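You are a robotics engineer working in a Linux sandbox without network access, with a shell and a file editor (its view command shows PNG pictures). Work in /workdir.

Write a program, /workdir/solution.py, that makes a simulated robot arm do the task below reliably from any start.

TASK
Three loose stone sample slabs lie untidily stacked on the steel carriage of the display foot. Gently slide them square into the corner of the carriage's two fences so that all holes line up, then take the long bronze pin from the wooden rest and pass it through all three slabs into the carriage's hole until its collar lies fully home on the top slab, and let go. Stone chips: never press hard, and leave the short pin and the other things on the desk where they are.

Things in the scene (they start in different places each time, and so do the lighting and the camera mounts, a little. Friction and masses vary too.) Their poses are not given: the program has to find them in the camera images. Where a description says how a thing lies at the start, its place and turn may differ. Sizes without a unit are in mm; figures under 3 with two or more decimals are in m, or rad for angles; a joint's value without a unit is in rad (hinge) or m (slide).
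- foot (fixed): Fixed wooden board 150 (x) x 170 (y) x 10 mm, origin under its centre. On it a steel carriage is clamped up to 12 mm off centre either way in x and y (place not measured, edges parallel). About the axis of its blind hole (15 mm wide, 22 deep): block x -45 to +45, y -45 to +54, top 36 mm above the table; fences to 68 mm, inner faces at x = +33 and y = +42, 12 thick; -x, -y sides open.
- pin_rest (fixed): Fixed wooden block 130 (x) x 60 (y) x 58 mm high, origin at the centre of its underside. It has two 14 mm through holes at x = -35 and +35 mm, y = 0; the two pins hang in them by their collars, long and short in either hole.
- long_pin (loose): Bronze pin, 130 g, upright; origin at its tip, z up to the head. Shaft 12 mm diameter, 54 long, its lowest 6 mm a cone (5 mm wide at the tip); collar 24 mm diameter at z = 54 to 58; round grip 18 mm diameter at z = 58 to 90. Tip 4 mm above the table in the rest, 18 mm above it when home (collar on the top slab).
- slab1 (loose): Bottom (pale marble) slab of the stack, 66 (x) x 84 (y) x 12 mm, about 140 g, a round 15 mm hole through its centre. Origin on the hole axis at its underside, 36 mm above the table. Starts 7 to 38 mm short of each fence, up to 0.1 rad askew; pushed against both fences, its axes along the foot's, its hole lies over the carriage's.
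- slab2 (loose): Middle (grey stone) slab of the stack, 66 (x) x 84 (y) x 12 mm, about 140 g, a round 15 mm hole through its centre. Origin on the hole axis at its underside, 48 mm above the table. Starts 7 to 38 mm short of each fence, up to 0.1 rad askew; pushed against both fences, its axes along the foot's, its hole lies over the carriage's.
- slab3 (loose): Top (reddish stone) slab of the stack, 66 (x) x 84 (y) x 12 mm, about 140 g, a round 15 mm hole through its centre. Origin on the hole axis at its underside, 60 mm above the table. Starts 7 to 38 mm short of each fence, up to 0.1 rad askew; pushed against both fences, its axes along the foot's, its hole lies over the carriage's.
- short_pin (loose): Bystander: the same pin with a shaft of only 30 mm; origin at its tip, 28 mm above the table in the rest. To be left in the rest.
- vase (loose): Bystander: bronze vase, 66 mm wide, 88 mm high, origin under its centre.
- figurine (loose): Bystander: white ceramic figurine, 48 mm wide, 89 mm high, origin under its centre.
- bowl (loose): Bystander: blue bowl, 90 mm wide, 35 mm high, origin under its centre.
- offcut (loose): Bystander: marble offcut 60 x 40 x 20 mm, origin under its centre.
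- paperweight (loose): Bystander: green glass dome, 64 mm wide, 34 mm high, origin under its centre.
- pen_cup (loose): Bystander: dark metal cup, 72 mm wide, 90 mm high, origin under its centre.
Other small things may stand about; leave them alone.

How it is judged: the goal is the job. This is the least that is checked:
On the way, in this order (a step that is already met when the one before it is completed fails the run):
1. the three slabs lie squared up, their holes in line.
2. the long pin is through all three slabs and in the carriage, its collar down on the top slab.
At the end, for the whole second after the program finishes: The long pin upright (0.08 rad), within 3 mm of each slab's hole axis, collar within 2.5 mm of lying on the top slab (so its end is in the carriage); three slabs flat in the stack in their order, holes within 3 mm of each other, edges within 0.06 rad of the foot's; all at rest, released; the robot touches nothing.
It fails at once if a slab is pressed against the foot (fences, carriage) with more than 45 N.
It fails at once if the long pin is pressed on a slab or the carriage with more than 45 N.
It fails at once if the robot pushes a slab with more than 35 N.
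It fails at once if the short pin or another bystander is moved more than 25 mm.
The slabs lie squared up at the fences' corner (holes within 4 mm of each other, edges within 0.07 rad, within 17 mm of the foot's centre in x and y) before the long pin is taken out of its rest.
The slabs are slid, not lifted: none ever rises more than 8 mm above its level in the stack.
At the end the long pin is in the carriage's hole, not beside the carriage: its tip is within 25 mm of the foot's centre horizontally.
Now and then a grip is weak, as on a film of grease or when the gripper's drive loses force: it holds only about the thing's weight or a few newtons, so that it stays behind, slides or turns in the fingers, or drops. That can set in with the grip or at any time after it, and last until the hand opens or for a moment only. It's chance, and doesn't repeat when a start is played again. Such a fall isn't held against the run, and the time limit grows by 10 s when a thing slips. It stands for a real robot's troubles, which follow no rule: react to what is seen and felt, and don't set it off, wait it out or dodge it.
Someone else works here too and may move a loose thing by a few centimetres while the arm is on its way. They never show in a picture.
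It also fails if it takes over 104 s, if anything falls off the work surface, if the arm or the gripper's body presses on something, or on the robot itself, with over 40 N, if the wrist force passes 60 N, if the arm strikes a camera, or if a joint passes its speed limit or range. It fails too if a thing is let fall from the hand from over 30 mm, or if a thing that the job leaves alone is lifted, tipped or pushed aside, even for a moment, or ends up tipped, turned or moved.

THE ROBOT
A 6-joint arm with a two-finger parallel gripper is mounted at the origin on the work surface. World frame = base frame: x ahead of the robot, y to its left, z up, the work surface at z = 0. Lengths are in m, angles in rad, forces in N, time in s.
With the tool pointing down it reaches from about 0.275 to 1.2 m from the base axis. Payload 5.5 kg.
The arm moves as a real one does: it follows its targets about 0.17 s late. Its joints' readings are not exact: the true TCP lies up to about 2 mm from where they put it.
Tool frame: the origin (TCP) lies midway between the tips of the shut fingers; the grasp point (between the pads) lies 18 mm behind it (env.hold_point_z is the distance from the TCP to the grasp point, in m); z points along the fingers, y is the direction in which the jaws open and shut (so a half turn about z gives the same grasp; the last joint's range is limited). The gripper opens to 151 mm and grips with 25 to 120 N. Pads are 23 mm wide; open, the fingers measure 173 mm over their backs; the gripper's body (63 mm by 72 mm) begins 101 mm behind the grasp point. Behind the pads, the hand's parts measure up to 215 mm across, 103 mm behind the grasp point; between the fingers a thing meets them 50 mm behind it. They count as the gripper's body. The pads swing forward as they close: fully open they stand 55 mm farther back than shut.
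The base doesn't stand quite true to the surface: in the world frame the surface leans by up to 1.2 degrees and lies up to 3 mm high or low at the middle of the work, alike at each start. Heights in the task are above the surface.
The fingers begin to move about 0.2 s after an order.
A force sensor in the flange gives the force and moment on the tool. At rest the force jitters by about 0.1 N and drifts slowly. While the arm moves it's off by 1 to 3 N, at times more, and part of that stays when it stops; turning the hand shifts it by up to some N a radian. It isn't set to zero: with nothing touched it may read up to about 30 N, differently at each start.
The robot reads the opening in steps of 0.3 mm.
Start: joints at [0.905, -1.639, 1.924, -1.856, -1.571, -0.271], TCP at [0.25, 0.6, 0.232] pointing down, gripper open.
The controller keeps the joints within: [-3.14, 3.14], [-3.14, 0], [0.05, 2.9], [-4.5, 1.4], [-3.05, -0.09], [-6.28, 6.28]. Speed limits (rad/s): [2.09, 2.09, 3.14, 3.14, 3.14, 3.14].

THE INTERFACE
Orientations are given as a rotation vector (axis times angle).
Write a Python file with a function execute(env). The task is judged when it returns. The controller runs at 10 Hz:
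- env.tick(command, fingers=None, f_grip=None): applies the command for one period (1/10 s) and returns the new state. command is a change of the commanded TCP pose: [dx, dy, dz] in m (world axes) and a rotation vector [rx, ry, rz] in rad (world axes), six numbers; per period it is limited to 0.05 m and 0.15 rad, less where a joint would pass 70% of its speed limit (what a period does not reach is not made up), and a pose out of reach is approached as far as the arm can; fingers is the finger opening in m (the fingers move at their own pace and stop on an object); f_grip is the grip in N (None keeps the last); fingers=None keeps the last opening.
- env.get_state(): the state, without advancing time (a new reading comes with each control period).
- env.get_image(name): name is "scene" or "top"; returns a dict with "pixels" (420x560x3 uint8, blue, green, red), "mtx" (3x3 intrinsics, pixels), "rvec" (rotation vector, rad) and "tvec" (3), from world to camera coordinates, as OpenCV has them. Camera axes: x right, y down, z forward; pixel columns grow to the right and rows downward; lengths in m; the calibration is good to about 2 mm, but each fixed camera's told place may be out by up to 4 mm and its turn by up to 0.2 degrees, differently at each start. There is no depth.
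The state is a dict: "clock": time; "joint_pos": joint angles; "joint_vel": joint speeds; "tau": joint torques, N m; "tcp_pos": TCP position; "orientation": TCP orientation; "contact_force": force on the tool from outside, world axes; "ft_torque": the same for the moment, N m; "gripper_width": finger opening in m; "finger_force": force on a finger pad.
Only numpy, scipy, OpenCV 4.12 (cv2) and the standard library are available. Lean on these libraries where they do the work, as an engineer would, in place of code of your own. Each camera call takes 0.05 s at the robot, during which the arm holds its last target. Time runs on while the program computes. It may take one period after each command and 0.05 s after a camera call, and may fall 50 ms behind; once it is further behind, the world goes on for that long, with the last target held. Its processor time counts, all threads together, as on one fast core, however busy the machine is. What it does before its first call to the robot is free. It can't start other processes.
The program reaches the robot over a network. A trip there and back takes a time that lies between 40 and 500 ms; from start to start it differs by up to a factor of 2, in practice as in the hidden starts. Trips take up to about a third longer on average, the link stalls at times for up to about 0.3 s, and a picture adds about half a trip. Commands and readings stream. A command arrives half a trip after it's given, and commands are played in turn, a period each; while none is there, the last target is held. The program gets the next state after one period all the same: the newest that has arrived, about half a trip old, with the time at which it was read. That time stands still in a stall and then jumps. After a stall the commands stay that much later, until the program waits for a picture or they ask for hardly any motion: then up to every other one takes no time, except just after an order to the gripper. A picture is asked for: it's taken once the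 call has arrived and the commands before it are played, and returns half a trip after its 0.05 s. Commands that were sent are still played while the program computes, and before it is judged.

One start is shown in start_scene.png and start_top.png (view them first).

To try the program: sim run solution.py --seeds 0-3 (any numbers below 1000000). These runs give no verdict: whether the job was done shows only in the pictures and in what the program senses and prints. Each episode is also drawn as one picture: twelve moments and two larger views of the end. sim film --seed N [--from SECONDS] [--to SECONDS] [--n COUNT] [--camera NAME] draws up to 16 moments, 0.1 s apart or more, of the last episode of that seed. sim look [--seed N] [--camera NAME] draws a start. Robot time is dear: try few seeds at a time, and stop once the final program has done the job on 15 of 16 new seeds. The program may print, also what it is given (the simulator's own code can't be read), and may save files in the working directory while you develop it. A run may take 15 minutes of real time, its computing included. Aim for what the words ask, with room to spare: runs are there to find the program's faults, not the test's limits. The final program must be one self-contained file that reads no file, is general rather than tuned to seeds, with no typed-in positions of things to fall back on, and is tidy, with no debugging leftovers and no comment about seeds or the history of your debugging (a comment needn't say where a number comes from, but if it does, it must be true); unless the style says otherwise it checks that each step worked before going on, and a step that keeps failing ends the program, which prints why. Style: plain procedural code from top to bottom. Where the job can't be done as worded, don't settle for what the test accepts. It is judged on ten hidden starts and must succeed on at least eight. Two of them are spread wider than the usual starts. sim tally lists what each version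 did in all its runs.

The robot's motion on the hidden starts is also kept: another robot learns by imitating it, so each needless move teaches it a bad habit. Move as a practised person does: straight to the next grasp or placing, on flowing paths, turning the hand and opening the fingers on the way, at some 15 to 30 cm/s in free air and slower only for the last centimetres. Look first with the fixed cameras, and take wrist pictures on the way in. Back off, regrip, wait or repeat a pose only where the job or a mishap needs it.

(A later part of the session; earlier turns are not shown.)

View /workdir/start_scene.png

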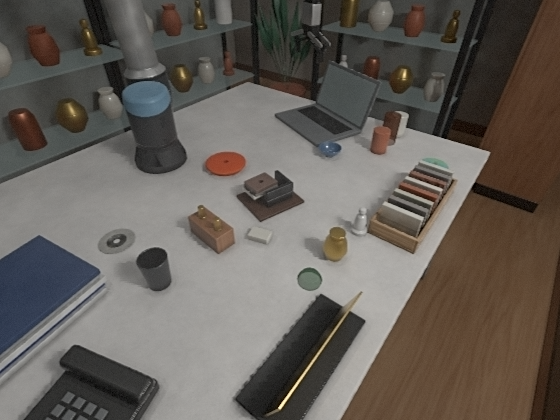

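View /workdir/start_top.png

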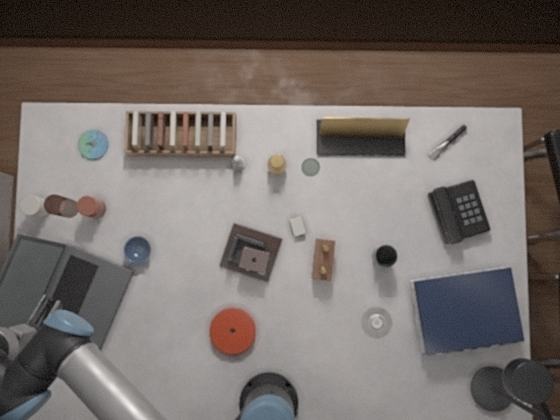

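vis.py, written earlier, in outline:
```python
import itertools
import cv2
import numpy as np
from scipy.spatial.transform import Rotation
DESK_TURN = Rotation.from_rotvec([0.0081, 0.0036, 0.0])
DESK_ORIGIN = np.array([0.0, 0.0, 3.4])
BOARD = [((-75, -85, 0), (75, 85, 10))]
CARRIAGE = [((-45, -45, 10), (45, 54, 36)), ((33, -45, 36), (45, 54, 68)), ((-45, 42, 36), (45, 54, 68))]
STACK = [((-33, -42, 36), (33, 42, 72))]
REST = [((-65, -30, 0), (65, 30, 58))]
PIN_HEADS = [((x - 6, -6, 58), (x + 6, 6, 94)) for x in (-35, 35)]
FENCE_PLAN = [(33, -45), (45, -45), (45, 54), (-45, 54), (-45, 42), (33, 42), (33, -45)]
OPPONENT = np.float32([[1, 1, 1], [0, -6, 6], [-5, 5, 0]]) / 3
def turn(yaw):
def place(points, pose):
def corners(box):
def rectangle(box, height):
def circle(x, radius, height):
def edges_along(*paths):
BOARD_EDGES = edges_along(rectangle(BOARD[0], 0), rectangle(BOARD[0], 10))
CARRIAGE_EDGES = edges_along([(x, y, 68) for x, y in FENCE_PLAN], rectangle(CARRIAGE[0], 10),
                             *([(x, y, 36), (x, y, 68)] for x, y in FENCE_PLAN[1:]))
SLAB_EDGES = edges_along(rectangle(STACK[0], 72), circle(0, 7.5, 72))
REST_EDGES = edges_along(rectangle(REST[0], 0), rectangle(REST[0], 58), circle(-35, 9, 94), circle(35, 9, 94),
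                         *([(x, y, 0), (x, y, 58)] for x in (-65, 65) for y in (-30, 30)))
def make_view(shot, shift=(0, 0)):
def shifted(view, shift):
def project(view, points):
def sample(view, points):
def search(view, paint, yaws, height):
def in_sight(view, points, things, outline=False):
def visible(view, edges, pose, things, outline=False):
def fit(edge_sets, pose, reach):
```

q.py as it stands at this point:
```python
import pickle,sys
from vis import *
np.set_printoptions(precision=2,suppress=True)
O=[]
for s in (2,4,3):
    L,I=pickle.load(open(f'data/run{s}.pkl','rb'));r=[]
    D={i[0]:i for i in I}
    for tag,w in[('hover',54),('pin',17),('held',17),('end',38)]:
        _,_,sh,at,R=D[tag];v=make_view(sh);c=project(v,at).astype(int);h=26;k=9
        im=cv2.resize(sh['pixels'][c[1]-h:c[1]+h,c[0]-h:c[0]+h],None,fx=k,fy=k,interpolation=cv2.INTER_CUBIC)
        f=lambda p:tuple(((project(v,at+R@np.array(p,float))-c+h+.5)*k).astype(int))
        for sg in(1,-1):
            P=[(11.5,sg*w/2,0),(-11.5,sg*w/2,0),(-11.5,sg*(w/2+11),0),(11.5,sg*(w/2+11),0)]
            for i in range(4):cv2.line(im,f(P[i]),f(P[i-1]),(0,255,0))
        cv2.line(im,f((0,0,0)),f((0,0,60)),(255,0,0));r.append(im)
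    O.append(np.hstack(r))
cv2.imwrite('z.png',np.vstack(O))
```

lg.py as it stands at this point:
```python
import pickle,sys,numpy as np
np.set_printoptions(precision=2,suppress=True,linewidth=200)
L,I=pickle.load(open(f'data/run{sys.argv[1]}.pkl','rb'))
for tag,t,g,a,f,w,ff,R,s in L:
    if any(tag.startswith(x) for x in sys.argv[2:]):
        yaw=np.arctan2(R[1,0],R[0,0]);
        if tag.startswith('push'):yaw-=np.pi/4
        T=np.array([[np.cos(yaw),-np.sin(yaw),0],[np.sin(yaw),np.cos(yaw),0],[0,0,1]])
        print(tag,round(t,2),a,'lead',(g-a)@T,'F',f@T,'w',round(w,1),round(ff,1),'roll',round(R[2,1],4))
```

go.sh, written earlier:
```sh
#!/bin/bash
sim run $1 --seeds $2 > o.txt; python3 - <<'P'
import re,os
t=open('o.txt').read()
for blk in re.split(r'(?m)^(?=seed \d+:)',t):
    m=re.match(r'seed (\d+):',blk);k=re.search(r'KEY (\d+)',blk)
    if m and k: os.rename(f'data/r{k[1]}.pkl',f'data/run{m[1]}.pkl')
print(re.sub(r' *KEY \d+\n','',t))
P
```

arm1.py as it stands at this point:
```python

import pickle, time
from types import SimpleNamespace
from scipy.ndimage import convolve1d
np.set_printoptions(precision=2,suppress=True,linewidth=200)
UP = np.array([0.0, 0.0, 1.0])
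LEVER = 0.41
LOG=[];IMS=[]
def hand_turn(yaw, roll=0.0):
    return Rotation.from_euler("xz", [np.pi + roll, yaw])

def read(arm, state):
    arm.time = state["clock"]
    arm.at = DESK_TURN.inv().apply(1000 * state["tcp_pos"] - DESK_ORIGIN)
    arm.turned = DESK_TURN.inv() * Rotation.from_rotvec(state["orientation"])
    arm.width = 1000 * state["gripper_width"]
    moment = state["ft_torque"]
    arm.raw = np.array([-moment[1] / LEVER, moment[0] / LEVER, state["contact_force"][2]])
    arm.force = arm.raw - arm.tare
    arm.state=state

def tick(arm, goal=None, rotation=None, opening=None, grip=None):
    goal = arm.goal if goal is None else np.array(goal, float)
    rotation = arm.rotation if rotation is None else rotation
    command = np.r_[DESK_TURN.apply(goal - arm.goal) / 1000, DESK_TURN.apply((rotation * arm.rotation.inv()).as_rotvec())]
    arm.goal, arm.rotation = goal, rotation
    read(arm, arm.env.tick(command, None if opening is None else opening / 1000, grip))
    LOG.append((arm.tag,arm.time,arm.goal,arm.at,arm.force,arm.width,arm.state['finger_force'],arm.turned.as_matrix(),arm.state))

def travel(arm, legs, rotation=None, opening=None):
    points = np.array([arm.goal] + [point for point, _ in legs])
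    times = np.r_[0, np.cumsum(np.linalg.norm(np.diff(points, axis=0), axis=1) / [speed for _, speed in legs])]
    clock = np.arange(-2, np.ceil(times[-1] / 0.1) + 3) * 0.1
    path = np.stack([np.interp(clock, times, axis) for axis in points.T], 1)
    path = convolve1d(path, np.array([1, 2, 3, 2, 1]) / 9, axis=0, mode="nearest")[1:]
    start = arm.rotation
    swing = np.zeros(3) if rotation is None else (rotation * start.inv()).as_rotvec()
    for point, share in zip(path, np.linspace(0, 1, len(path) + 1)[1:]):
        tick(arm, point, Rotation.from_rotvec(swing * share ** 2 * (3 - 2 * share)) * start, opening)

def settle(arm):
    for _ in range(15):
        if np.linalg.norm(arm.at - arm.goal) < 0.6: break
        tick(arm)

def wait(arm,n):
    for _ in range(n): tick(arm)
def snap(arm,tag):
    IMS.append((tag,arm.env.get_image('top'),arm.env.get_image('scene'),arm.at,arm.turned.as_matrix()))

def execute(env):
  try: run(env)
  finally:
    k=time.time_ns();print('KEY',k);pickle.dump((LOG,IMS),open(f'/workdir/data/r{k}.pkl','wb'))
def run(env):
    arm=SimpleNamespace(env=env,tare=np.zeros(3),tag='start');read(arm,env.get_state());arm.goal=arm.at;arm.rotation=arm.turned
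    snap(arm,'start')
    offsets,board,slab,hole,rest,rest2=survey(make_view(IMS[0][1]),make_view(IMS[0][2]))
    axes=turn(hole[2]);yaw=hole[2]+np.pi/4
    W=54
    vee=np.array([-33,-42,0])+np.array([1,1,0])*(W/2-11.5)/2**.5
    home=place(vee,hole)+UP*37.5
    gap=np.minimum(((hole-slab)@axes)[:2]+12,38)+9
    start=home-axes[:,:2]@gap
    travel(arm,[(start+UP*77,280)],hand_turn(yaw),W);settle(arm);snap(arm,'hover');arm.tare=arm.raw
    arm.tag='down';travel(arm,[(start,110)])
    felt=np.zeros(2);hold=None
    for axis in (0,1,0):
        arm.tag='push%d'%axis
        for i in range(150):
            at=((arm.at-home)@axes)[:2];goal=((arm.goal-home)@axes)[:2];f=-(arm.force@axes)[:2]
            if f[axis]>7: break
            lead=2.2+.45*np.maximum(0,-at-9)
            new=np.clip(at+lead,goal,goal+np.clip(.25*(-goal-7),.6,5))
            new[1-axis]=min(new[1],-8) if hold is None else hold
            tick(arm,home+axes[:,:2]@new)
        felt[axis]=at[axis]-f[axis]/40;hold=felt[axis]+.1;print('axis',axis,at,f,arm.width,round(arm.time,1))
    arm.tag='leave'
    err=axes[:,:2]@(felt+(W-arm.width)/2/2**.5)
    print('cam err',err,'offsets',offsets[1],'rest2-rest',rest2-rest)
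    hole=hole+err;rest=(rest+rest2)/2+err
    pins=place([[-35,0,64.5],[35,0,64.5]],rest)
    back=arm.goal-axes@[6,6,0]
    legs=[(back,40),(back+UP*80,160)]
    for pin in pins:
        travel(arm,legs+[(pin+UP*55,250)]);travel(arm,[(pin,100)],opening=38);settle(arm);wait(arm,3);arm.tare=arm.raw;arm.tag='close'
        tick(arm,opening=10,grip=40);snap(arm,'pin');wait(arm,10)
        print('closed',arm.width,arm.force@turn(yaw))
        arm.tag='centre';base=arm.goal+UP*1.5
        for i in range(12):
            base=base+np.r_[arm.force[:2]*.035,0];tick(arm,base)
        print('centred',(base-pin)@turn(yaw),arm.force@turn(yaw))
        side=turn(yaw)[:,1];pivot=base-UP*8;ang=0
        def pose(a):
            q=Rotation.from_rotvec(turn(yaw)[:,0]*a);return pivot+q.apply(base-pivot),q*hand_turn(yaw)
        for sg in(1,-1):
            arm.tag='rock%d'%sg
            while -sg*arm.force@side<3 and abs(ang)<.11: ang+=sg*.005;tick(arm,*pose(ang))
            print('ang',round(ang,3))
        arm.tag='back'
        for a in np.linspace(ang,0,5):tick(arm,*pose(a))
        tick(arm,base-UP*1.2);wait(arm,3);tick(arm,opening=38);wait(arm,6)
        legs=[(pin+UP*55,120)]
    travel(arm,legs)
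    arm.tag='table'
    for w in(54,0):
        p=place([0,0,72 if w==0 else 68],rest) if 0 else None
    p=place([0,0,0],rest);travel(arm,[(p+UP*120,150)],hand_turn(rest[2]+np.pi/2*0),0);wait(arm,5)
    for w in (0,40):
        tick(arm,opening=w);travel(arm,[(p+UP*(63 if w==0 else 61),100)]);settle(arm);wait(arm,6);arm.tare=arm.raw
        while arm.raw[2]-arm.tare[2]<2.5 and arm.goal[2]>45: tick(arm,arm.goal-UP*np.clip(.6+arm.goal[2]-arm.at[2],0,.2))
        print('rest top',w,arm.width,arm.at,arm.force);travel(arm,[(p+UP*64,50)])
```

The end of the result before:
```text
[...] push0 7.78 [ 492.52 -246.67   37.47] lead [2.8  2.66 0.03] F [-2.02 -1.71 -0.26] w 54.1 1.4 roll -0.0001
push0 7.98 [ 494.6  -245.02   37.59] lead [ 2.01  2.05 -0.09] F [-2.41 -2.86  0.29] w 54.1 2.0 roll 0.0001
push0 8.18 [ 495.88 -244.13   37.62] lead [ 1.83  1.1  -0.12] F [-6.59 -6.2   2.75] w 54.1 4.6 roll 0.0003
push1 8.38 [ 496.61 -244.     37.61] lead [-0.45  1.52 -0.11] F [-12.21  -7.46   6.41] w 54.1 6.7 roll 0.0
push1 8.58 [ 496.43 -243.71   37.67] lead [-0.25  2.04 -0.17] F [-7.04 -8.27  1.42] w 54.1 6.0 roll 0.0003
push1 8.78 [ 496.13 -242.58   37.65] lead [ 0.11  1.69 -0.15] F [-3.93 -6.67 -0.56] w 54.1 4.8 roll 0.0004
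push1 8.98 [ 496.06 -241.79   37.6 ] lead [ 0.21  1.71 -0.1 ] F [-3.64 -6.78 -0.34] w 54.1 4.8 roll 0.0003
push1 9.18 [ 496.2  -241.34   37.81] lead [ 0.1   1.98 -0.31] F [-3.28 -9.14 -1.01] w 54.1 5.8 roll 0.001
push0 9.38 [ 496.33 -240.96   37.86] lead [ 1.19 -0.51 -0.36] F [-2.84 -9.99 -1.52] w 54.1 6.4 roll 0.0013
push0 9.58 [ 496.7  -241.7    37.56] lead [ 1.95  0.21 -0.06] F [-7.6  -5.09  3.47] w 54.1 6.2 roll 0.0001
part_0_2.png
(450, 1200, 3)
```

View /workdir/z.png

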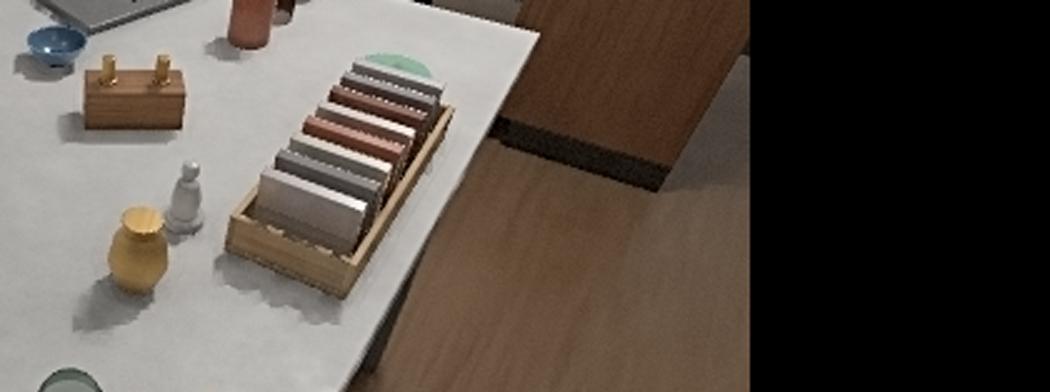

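```bash
cd /workdir; python3 -c "
import cv2,pickle,numpy as np
i=cv2.imread('pics/part_0_2.png')[150:290,160:300]
log,ims=pickle.load(open('data/e1.pkl','rb'))
from scipy.spatial.transform import Rotation as Ro
O=[cv2.resize(i,(640,640),interpolation=cv2.INTER_CUBIC)]
for sh,s in ims[1:]:
    R=Ro.from_rotvec(s['orientation']).as_matrix();w=s['gripper_width']*1000
    pr=lambda p:cv2.projectPoints((s['tcp_pos']+R@np.array(p)/1000)[None],sh['rvec'],sh['tvec'],sh['mtx'],None)[0].ravel()
    c=pr([0,0,-25.]).astype(int);h=64
    im=cv2.resize(sh['pixels'][c[1]-h:c[1]+h,c[0]-h:c[0]+h],None,fx=5,fy=5,interpolation=cv2.INTER_CUBIC);im=(255*(im/255)**.55).astype(np.uint8)
    f=lambda p:tuple(((pr(p)-c+h+.5)*5).astype(int))
    for sg in(1,-1):
      for z in(-4.,-34.):
        P=[(11.5,sg*w/2,z),(-11.5,sg*w/2,z),(-11.5,sg*(w/2+11),z),(11.5,sg*(w/2+11),z)]
        for k in range(4):cv2.line(im,f(P[k]),f(P[k-1]),(0,255,0))
    O.append(im)
cv2.imwrite('z.png',np.hstack(O))"
```

View /workdir/z.png

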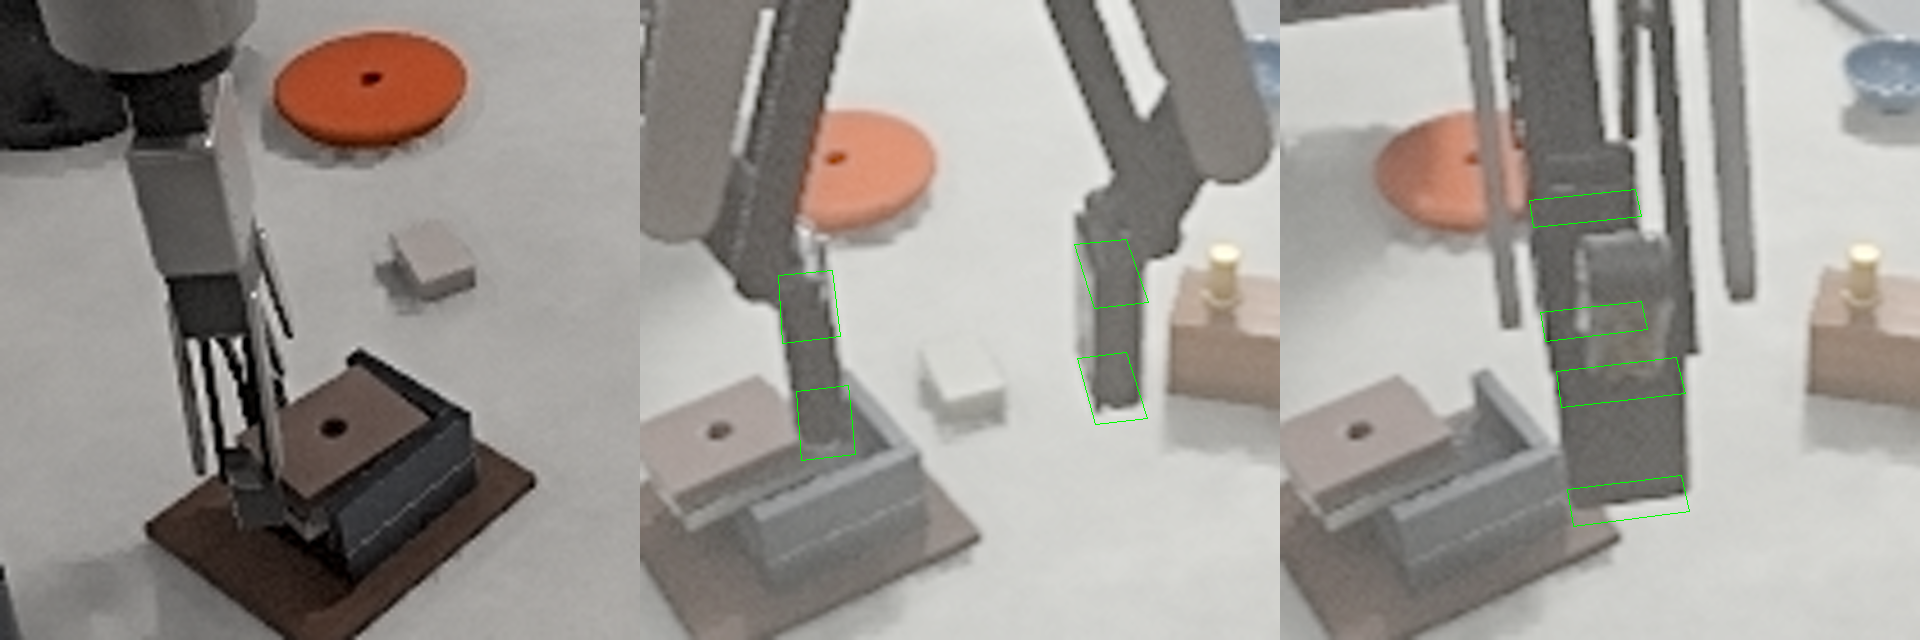

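```bash
cd /workdir; python3 - <<'E'
s=open('arm1.py').read()
s=s[:s.index("    pins=place")].replace('f[axis]>7','f[axis]>9')+'''    snap(arm,'contact')
    def touch(d,name):
        settle(arm);wait(arm,3);arm.tare=arm.raw
        for i in range(90):
            if -arm.force@d>4:break
            tick(arm,arm.goal+d*np.clip(1.6-(arm.goal-arm.at)@d,0,.5))
        print(name,(arm.at-np.r_[hole[:2],0])@axes,arm.force@axes,arm.width)
        travel(arm,[(arm.goal-d*6,50)])
    H=np.r_[hole[:2],0]
    for z in (42,50,60):
        for ax in (0,1):
            o=np.array([-5.,-5,z]);o[ax]=-3
            travel(arm,[(arm.goal*[1,1,1]-axes@[3,3,0],50),(H+axes@(vee+o),50)]);touch(axes[:,ax],'vee z%d ax%d'%(z,ax))
    travel(arm,[(arm.goal+UP*60,150),(H+axes@[-62,0,110],150)],hand_turn(hole[2]),0);wait(arm,5)
    for z in(42,62):
        travel(arm,[(H+axes@[-62,0,z],100),(H+axes@[-52,0,z],50)]);touch(axes[:,0],'shut x z%d'%z)
    travel(arm,[(arm.goal+UP*60,150),(H+axes@[0,-70,110],150)])
    for z in(42,62):
        travel(arm,[(H+axes@[0,-70,z],100),(H+axes@[0,-60,z],50)]);touch(axes[:,1],'shut y z%d'%z)
'''
open('arm3.py','w').write(s)
E
cat vis.py arm3.py > e3.py; cp data/run2.pkl data/run2b.pkl; ./go.sh e3.py 2
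```

```text
seed 2: ran (72.18 s, 0.35 s of it while the program computed)
  peaks (forces smoothed over 0.04 s; joint_speed as a share of its limit): {'wrist_N': 30.37, 'joint_speed': 0.37}
  printed:
    axis 0 [-8.42 -8.96] [9.09 6.94] 54.096 8.3
    axis 1 [-8.31 -8.64] [7.59 9.03] 54.096 8.7
    axis 0 [-7.97 -8.64] [10.73  0.89] 54.096 9.2
    cam err [-8.74 -8.45  0.  ] offsets [-3.36  0.43  0.  ] rest2-rest [-1.    0.63 -0.01]
    vee z42 ax0 [-20.84 -36.06  41.92] [-5.06 -0.76  2.57] 54.096
    vee z42 ax1 [-26.79 -25.89  42.35] [ 0.35 -4.    0.64] 54.096
    vee z50 ax0 [-17.76 -36.15  49.98] [-4.06 -1.22  1.42] 54.096
    vee z50 ax1 [-26.79 -23.37  50.31] [ 1.02 -4.81 -0.2 ] 54.096
    vee z60 ax0 [-15.03 -36.16  60.01] [-4.39 -1.18  3.41] 54.096
    vee z60 ax1 [-26.89 -22.65  60.29] [-0.6  -4.41  0.63] 54.096
    shut x z42 [-43.65  -0.12  41.96] [-4.78 -0.5   2.22] 0.0
    shut x z62 [-14.69  -0.01  62.  ] [-0.63 -0.3  -0.28] -0.0
    shut y z42 [  0.26 -46.56  42.3 ] [ 1.14 -4.7  -1.71] -0.0
    shut y z62 [  0.04 -22.22  62.  ] [ 0.02 -0.    0.62] 0.0
seed 2 drawn, picture: /workdir/pics/film_33_2.png
1 run
```

```bash
cd /workdir; rm -f z.png; O=""; for t in 10 20 30 40 47 55; do sim film --seed 2 --from $t --to $t.1 --n 1 --camera scene | awk '{print $2}' | xargs -I{} cp {} f$t.png; done; python3 -c "
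import cv2,numpy as np
I=[cv2.resize(cv2.imread(f'f{t}.png')[190:290,185:285],(600,600),interpolation=cv2.INTER_CUBIC) for t in (10,20,30,40,47,55)]
I=[(255*(i/255)**.7).astype(np.uint8) for i in I]
cv2.imwrite('z.png',np.vstack([np.hstack(I[:3]),np.hstack(I[3:])]))"; rm f??.png
```

View /workdir/z.png

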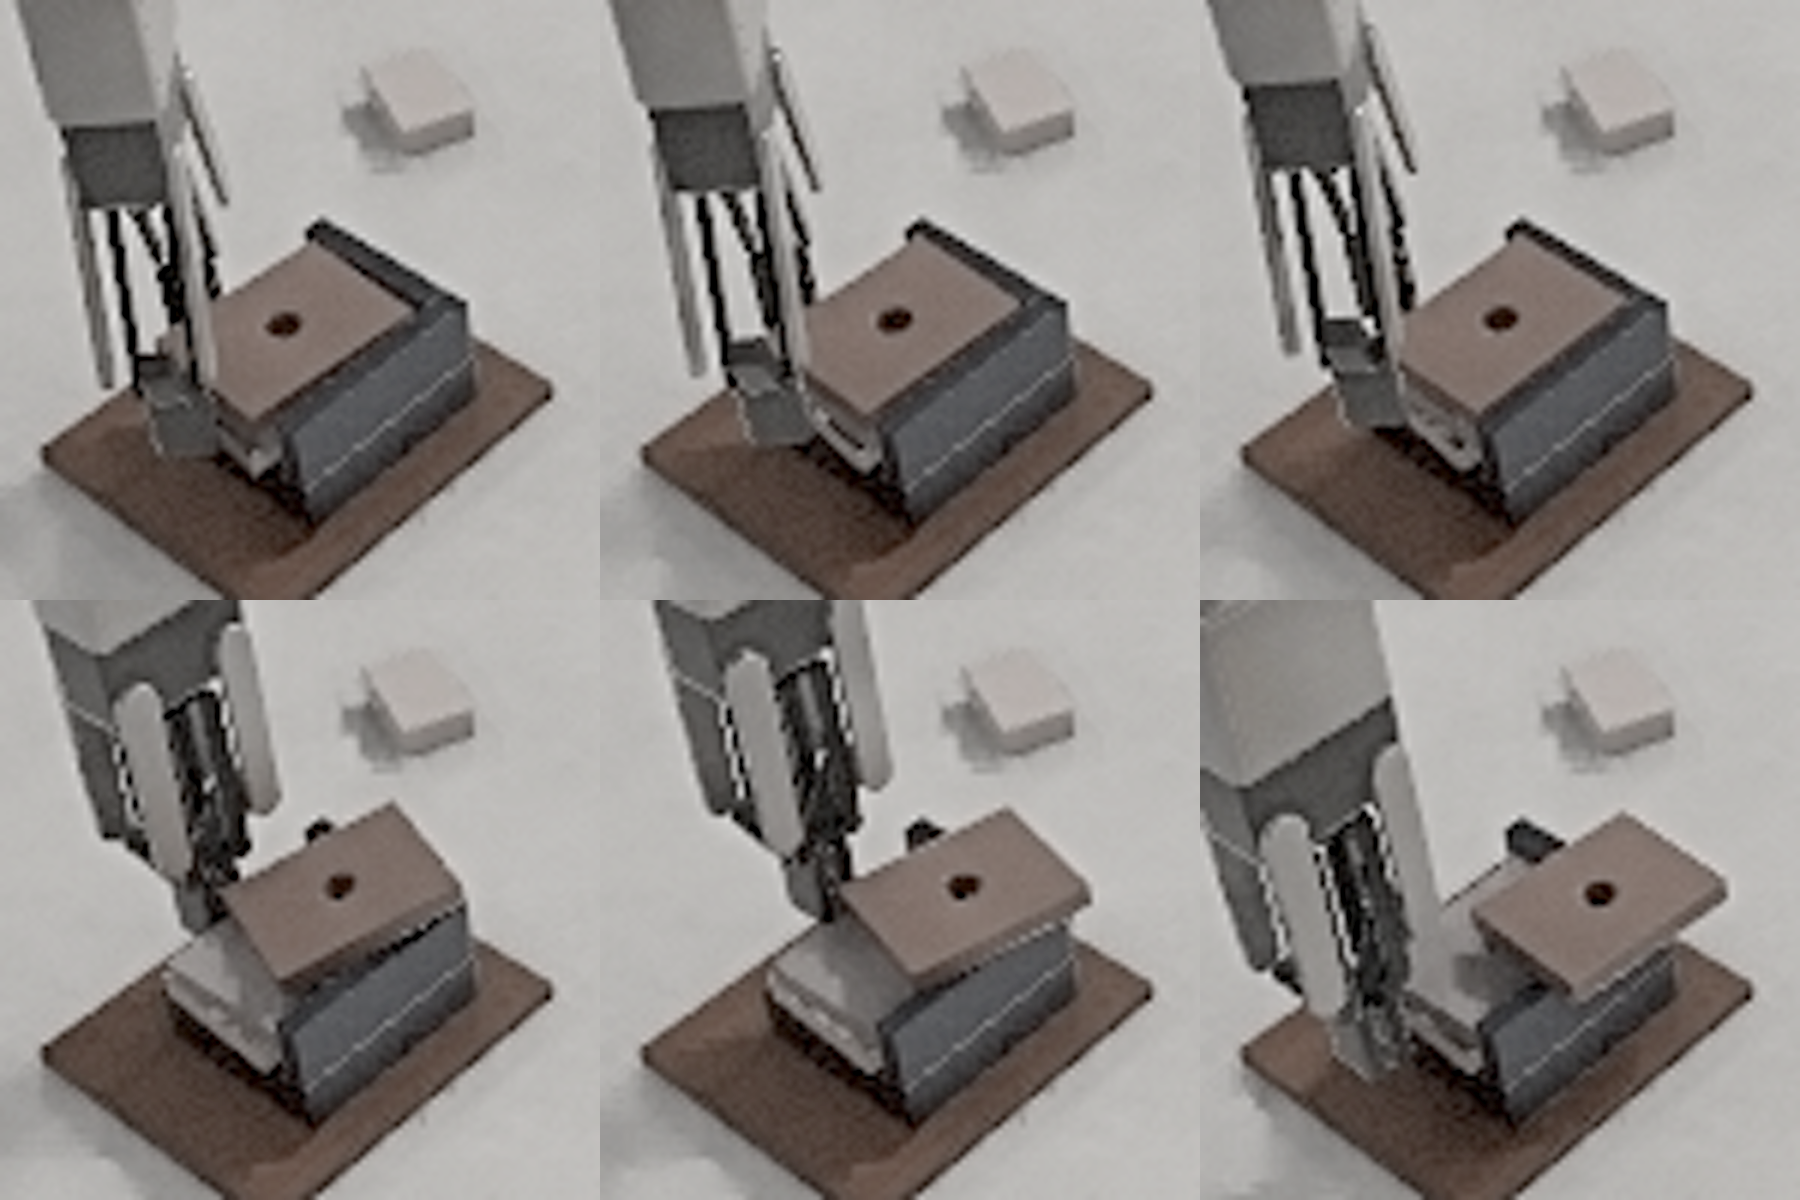

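```bash
cd /workdir; cat > q.py <<'E'
import pickle,sys
from vis import *
np.set_printoptions(precision=2,suppress=True)
O=[]
for s,tag in (('2b','pin'),('3','pin'),('4','pin'),('5','pin'),('0','pin'),('1','pin'),('2','contact')):
    L,I=pickle.load(open(f'data/run{s}.pkl','rb'));r=[]
    off,board,slab,hole,*_=survey(make_view(I[0][1]),make_view(I[0][2]));D={i[0]:i for i in I}
    for k in(1,2):
        v=shifted(make_view(D[tag][k]),off[k-1]);p=fit([visible(v,SLAB_EDGES,hole,[])],hole,(12,12,.06));print(s,k,(p-hole)@turn(hole[2]))
        if k==2:
            c=project(v,np.r_[hole[:2],55]).astype(int);h=28;K=8
            im=cv2.resize(D[tag][k]['pixels'][c[1]-h:c[1]+h,c[0]-h:c[0]+h],None,fx=K,fy=K,interpolation=cv2.INTER_CUBIC);im=(255*(im/255)**.6).astype(np.uint8)
            for z in(36,48,60,72):
                P=((project(v,place(rectangle(STACK[0],z) if z==72 else [(-33,-42,z),(33,-42,z)],hole))-c+h+.5)*K).astype(np.int32);cv2.polylines(im,[P],False,(0,255,0))
            O.append(im)
O.append(O[-1]*0)
cv2.imwrite('z.png',np.vstack([np.hstack(O[:4]),np.hstack(O[4:])]))
E
python3 q.py
```

View /workdir/z.png

```text
2b 1 [ 0.27 -0.27  0.  ]
2b 2 [ 2. -0.  0.]
3 1 [ 0.27 -2.28 -0.02]
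3 2 [ 1.71 -2.49 -0.03]
4 1 [-3.23 -1.95  0.06]
4 2 [-3.7  -2.76  0.01]
5 1 [-1.51 -0.    0.01]
5 2 [-1.23  2.02  0.05]
0 1 [-1.74 -1.5   0.02]
0 2 [-0.79 -1.25  0.01]
1 1 [-7.75 -5.48  0.09]
1 2 [-6.26 -2.29  0.05]
2 1 [-1.71 -5.51 -0.02]
2 2 [-0.96 -6.07 -0.08]
```

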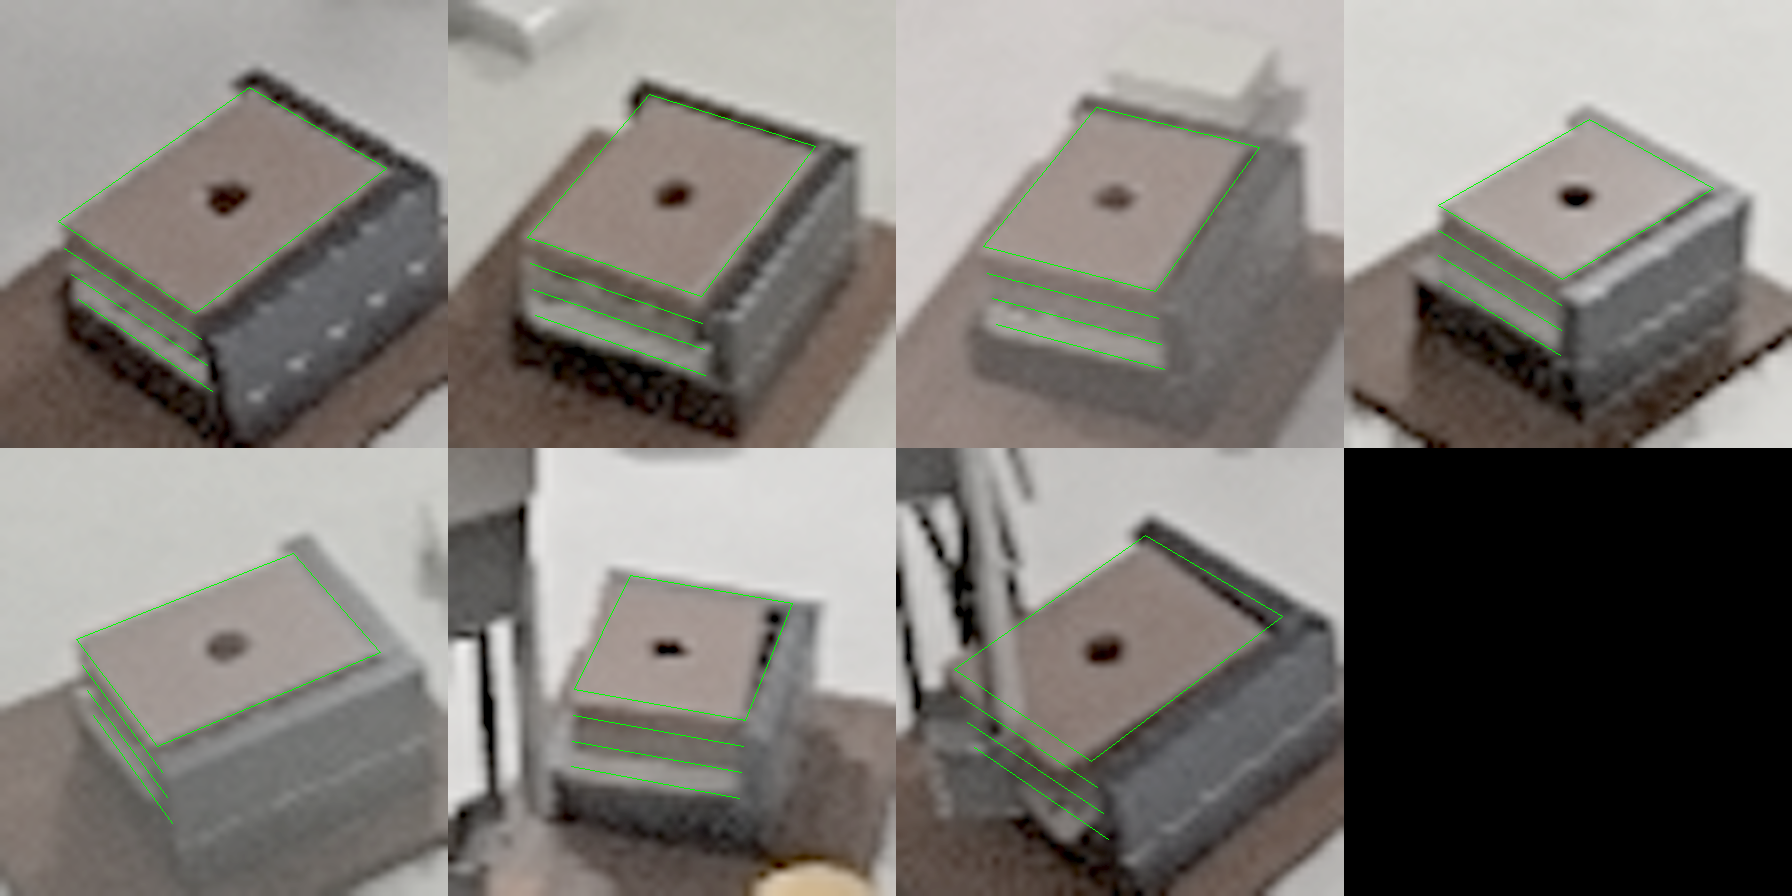

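```bash
cd /workdir; T="30.5 31.5 32.5 33.5 34.5 35.5 36.2 37 37.6 38.2 38.8 39.4"; for t in $T; do sim film --seed 2 --from $t --to $t --n 1 --camera scene | awk '{print $2}' | xargs -I{} cp {} f$t.png; done; python3 -c "
import cv2,numpy as np
I=[cv2.resize(cv2.imread(f'f{t}.png')[190:290,185:285],(450,450),interpolation=cv2.INTER_CUBIC) for t in '$T'.split()]
I=[(255*(i/255)**.7).astype(np.uint8) for i in I]
cv2.imwrite('z.png',np.vstack([np.hstack(I[k:k+4]) for k in (0,4,8)]))"; rm f3*.png; python3 lg.py 2 leave | awk '$2>28 && $2<40 && NR%3==0'
```

View /workdir/z.png

```text
leave 28.18 [ 498.76 -249.08   60.03] lead [ 0.79 -0.82 -0.03] F [ 0.02 -0.02  0.6 ] w 54.1 0.0 roll -0.0
leave 28.48 [ 500.06 -249.17   60.05] lead [ 0.79 -0.8  -0.05] F [-0.03 -0.01  0.7 ] w 54.1 0.0 roll 0.0
leave 28.77 [ 501.35 -249.23   60.03] lead [ 0.82 -0.84 -0.03] F [-0.33  0.3   1.09] w 54.1 0.2 roll -0.0
leave 29.07 [ 502.56 -249.37   60.04] lead [ 0.84 -0.75 -0.04] F [-1.79  0.62  1.81] w 54.1 0.9 roll -0.0001
leave 29.38 [ 503.5  -249.57   60.04] lead [ 0.46 -0.17 -0.04] F [-5.42  3.65  5.75] w 54.1 3.3 roll -0.0002
leave 29.68 [ 502.95 -249.52   60.02] lead [-2.38  2.65 -0.02] F [-2.93  1.31  2.82] w 54.1 1.6 roll -0.0002
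leave 29.98 [ 499.53 -249.14   60.04] lead [-1.19  0.8  -0.04] F [0.01 0.   1.13] w 54.1 0.0 roll 0.0
leave 30.27 [ 497.55 -249.34   60.06] lead [-2.58  3.81 -0.06] F [ 0.03 -0.07  0.99] w 54.1 0.0 roll 0.0
leave 30.57 [ 493.02 -247.94   60.02] lead [-0.44  2.06 -0.02] F [-0.02  0.02  0.48] w 54.1 0.0 roll -0.0
leave 30.88 [ 491.43 -246.77   60.01] lead [-0.04  0.13 -0.01] F [0.01 0.02 0.61] w 54.1 0.0 roll -0.0001
leave 31.18 [ 491.33 -246.69   60.01] lead [ 0.33  0.36 -0.01] F [-0.   -0.01  0.12] w 54.1 0.0 roll -0.0
leave 31.48 [ 491.35 -245.95   59.99] lead [0.84 0.84 0.01] F [-0.04  0.01  0.04] w 54.1 0.0 roll -0.0001
leave 31.77 [ 491.46 -244.64   60.02] lead [ 0.8   0.85 -0.02] F [-0.01  0.01 -0.21] w 54.1 0.0 roll -0.0
leave 32.08 [ 491.5  -243.31   60.  ] lead [0.76 0.78 0.  ] F [-0.04  0.01 -0.29] w 54.1 0.0 roll -0.0001
leave 32.38 [ 491.58 -242.06   60.02] lead [ 0.81  0.85 -0.02] F [-0.01 -0.02 -0.18] w 54.1 0.0 roll -0.0
leave 32.67 [ 491.63 -240.76   59.99] lead [0.81 0.82 0.01] F [-0.   -0.    0.04] w 54.1 0.0 roll -0.0001
leave 32.98 [ 491.74 -239.43   60.02] lead [ 0.76  0.82 -0.02] F [-0.   -0.05  0.23] w 54.1 0.0 roll -0.0
leave 33.27 [ 491.79 -238.2    60.04] lead [ 0.82  0.86 -0.04] F [-0.01 -0.02  0.26] w 54.1 0.0 roll 0.0
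leave 33.58 [ 491.9  -236.88   60.03] lead [ 0.76  0.86 -0.03] F [0.   0.   0.19] w 54.1 0.0 roll 0.0
leave 33.88 [ 491.98 -235.79   60.13] lead [ 0.83  0.95 -0.13] F [-1.63 -1.37  0.61] w 54.1 1.1 roll 0.0003
leave 34.17 [ 492.08 -235.09   60.32] lead [ 0.3   0.52 -0.32] F [-4.38 -3.31  0.15] w 54.1 2.8 roll 0.0009
leave 34.48 [ 491.99 -235.7    60.24] lead [-2.44 -2.31 -0.24] F [-2.27 -1.62 -0.51] w 54.1 1.5 roll 0.0007
leave 34.77 [ 491.77 -238.97   60.05] lead [-0.72 -0.65  1.62] F [-0.04 -0.03 -0.15] w 54.1 0.0 roll 0.0
leave 35.08 [ 491.59 -239.82   64.62] lead [-0.01 -0.15 25.38] F [-0.26 -1.33 -2.23] w 41.1 0.7 roll -0.0004
leave 35.38 [ 489.95 -241.48   94.24] lead [-3.48 15.75 20.43] F [-21.89  -8.85   6.65] w 1.7 36.4 roll 0.0026
leave 35.67 [ 476.62 -227.81  113.2 ] lead [-13.22  19.14  -2.8 ] F [-4.92 -6.92  5.61] w 0.6 14.3 roll 0.0025
leave 35.98 [ 460.48 -212.95  110.61] lead [-2.25  2.11 -0.61] F [-0.95 -0.41  0.16] w 0.0 2.6 roll 0.0001
leave 36.27 [ 458.3  -210.96  109.99] lead [-0.09  0.11  0.01] F [-0.12 -0.23 -0.33] w 0.0 0.5 roll 0.0
leave 36.58 [ 458.2  -210.87  109.9 ] lead [ 0.01  0.02 -4.34] F [-0.18 -0.25 -0.  ] w 0.0 0.5 roll -0.0
leave 36.88 [ 458.02 -211.15  102.28] lead [  0.17   0.31 -22.28] F [-6.24 -2.85  2.64] w 0.0 3.6 roll 0.0007
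leave 37.17 [ 456.62 -211.97   76.89] lead [  2.41   1.21 -25.11] F [-24.93 -11.57   9.43] w 0.0 13.5 roll 0.0023
leave 37.48 [ 460.07 -210.92   51.3 ] lead [ 6.24 -0.03 -9.3 ] F [-0.81 -0.35  0.92] w 0.0 0.7 roll -0.0002
leave 37.77 [ 466.19 -211.27   42.71] lead [ 2.01 -0.01 -0.71] F [-0.74 -0.34  1.09] w 0.0 0.6 roll -0.0
leave 38.08 [ 468.04 -211.43   42.08] lead [ 0.15  0.06 -0.08] F [-0.93 -0.4   1.67] w 0.0 0.7 roll 0.0001
leave 38.38 [ 468.17 -211.42   42.06] lead [ 0.52  0.03 -0.06] F [-0.03 -0.03  0.  ] w 0.0 0.7 roll 0.0001
leave 38.67 [ 468.86 -211.5    42.05] lead [ 1.17  0.08 -0.05] F [-0.   -0.04 -0.14] w 0.0 0.7 roll 0.0001
leave 38.98 [ 470.13 -211.5    42.01] lead [ 1.18  0.02 -0.01] F [ 0.01 -0.02 -0.25] w 0.0 0.7 roll 0.0001
leave 39.27 [ 471.39 -211.61   42.04] lead [ 1.16  0.05 -0.04] F [-0.    0.01 -0.74] w 0.0 0.7 roll 0.0001
leave 39.58 [ 472.62 -211.65   42.02] lead [ 1.18  0.03 -0.02] F [-0.08  0.04 -1.03] w 0.0 0.8 roll 0.0001
leave 39.88 [ 473.71 -211.73   41.99] lead [1.2  0.05 0.01] F [-2.26 -0.31  0.63] w 0.0 1.9 roll 0.0001
```

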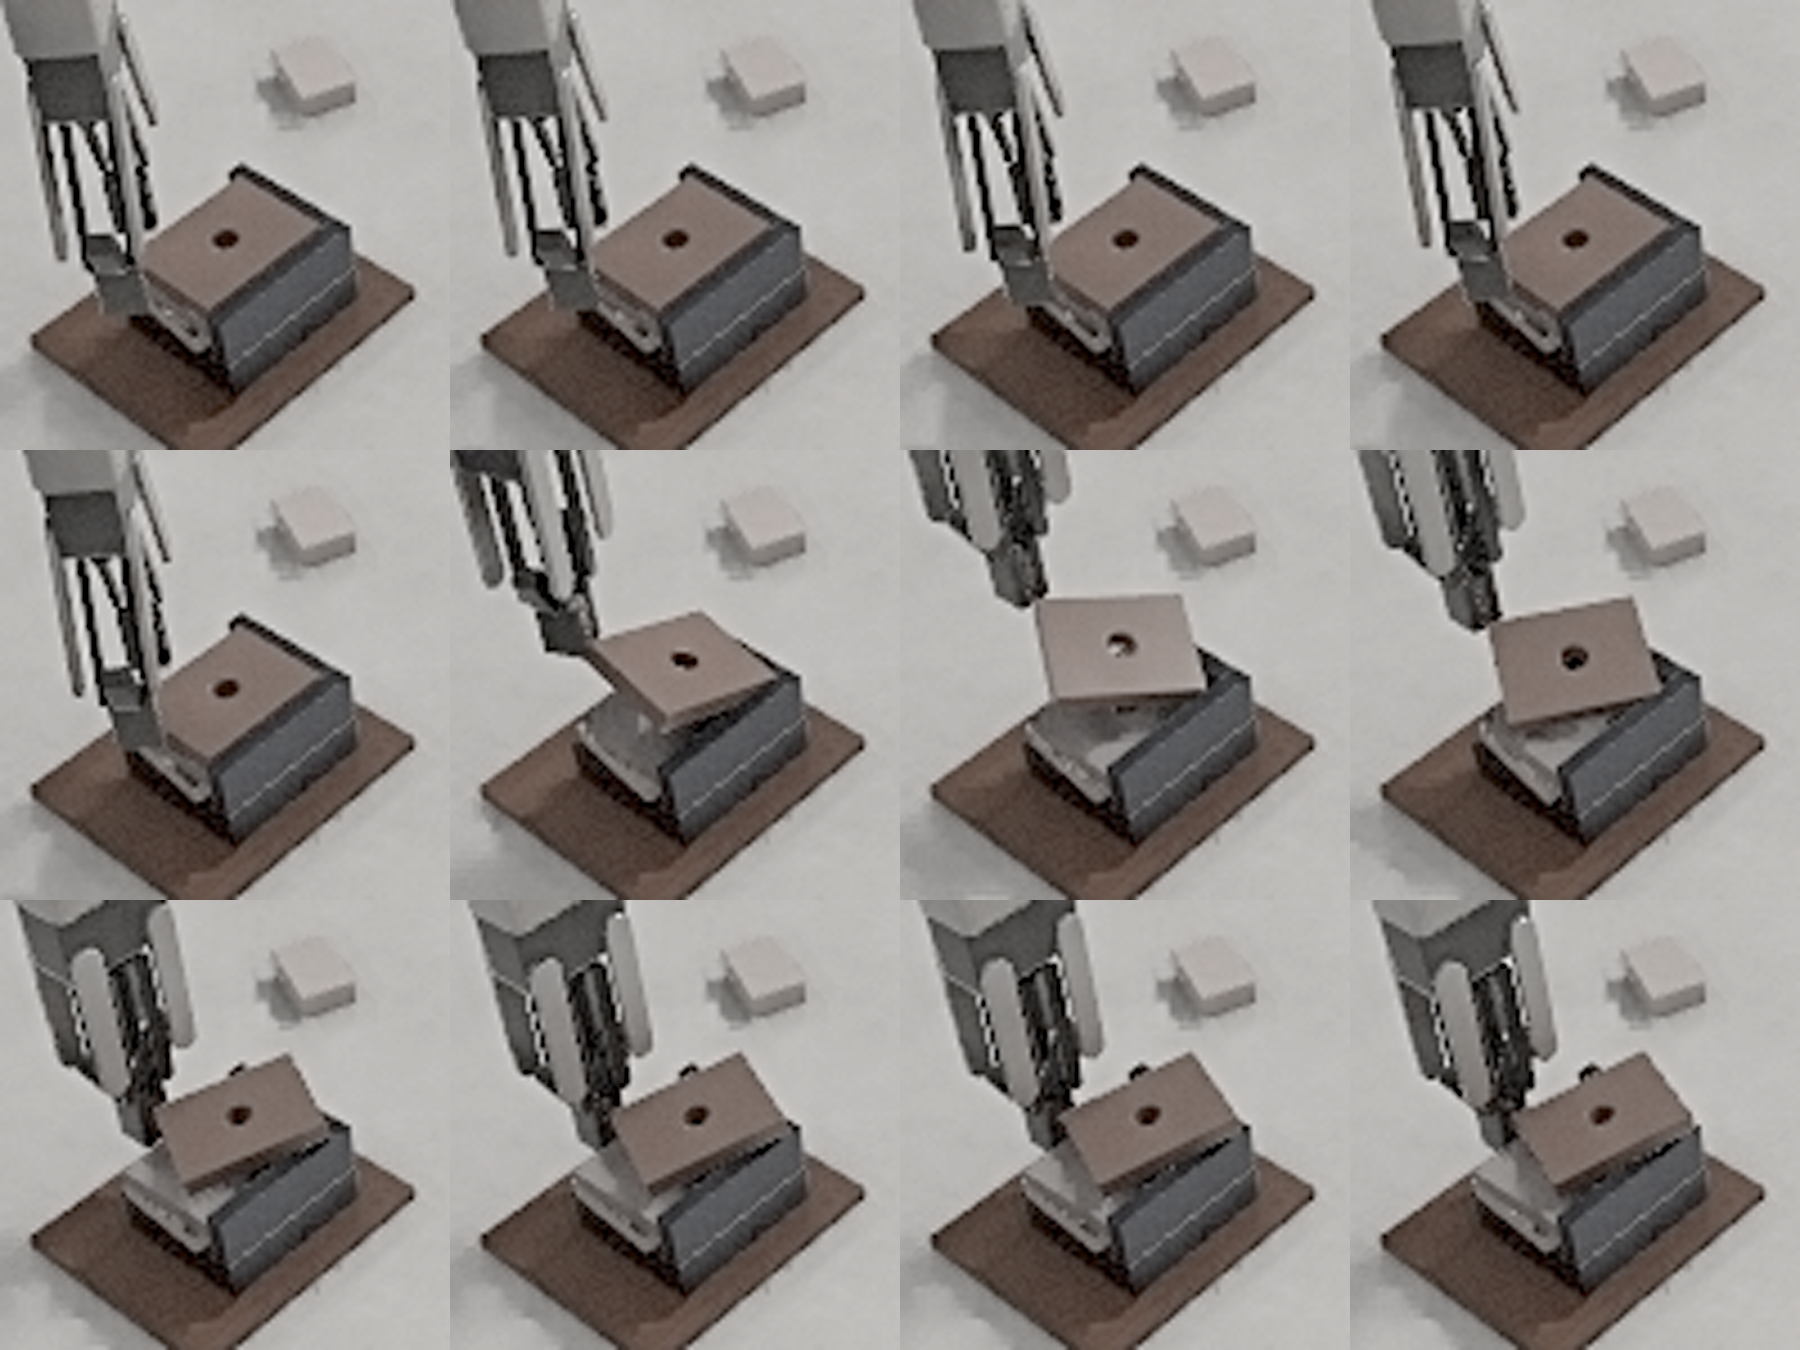

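```bash
cd /workdir; python3 - <<'E'
s=open('arm1.py').read()
s=s[:s.index("    home=place")]+'''    H=np.r_[hole[:2],0]
    def touch(d,name):
        settle(arm);wait(arm,2);arm.tare=arm.raw
        for i in range(60):
            if -arm.force@d>4:break
            tick(arm,arm.goal+d*np.clip(1.8-(arm.goal-arm.at)@d,0,.6))
        print(name,(arm.at-H)@axes,arm.force@axes,arm.width)
        travel(arm,[(arm.goal-d*9,60)])
    vee=np.array([45,54,0])-np.array([1,1,0])*(W/2-11.5)/2**.5;print(vee)
    travel(arm,[(H+axes@(vee+[8,14,120]),280)],hand_turn(yaw),W)
    for z in (58,49,41,33,27):
        travel(arm,[(arm.goal*[1,1,0]+UP*z,100)]);touch(-axes[:,0],'vee z%d'%z)
    travel(arm,[(arm.goal+UP*90,150)]);travel(arm,[(H+axes@[66,0,110],150)],hand_turn(hole[2]),0);wait(arm,5)
    for z in(63,48,36):
        travel(arm,[(arm.goal*[1,1,0]+UP*z,100)]);touch(-axes[:,0],'edge z%d'%z)
    travel(arm,[(arm.goal+UP*80,150),(H+axes@[0,75,110],150)])
    for z in(63,48,36):
        travel(arm,[(arm.goal*[1,1,0]+UP*z,100)]);touch(-axes[:,1],'back z%d'%z)
'''
open('arm3.py','w').write(s)
E
cat vis.py arm3.py > e3.py; cp data/run0.pkl data/run0b.pkl; ./go.sh e3.py 0
```

```text
seed 0: ran (52.83 s, 0.35 s of it while the program computed)
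  peaks (forces smoothed over 0.04 s; joint_speed as a share of its limit): {'wrist_N': 12.87, 'joint_speed': 0.33}
  printed:
    [34.04 43.04  0.  ]
    vee z58 [34.15 57.04 58.42] [ 4.72  0.95 -0.58] 54.096
    vee z49 [34.56 57.1  49.35] [ 4.2   0.88 -0.18] 54.096
    vee z41 [34.6  57.09 41.4 ] [ 4.77  1.02 -0.9 ] 54.096
    vee z33 [34.68 57.07 33.45] [ 5.12  1.14 -1.19] 54.096
    vee z27 [34.69 57.09 27.4 ] [ 5.25  1.4  -0.39] 54.096
    edge z63 [58.47 -0.04 63.4 ] [ 4.73  0.48 -0.99] 0.0
    edge z48 [58.7  -0.   48.33] [4.83 0.59 0.17] 0.0
    edge z36 [58.86  0.01 36.3 ] [ 4.79  0.48 -0.99] 0.0
    back z63 [ 0.11 61.08 63.14] [-0.76  5.92  3.71] -0.0
    back z48 [-0.01 61.54 48.04] [-0.86  4.15  3.07] -0.0
    back z36 [ 0.04 62.39 36.06] [-0.43  4.57  2.28] -0.0
seed 0 drawn, picture: /workdir/pics/film_34_0.png
1 run
```

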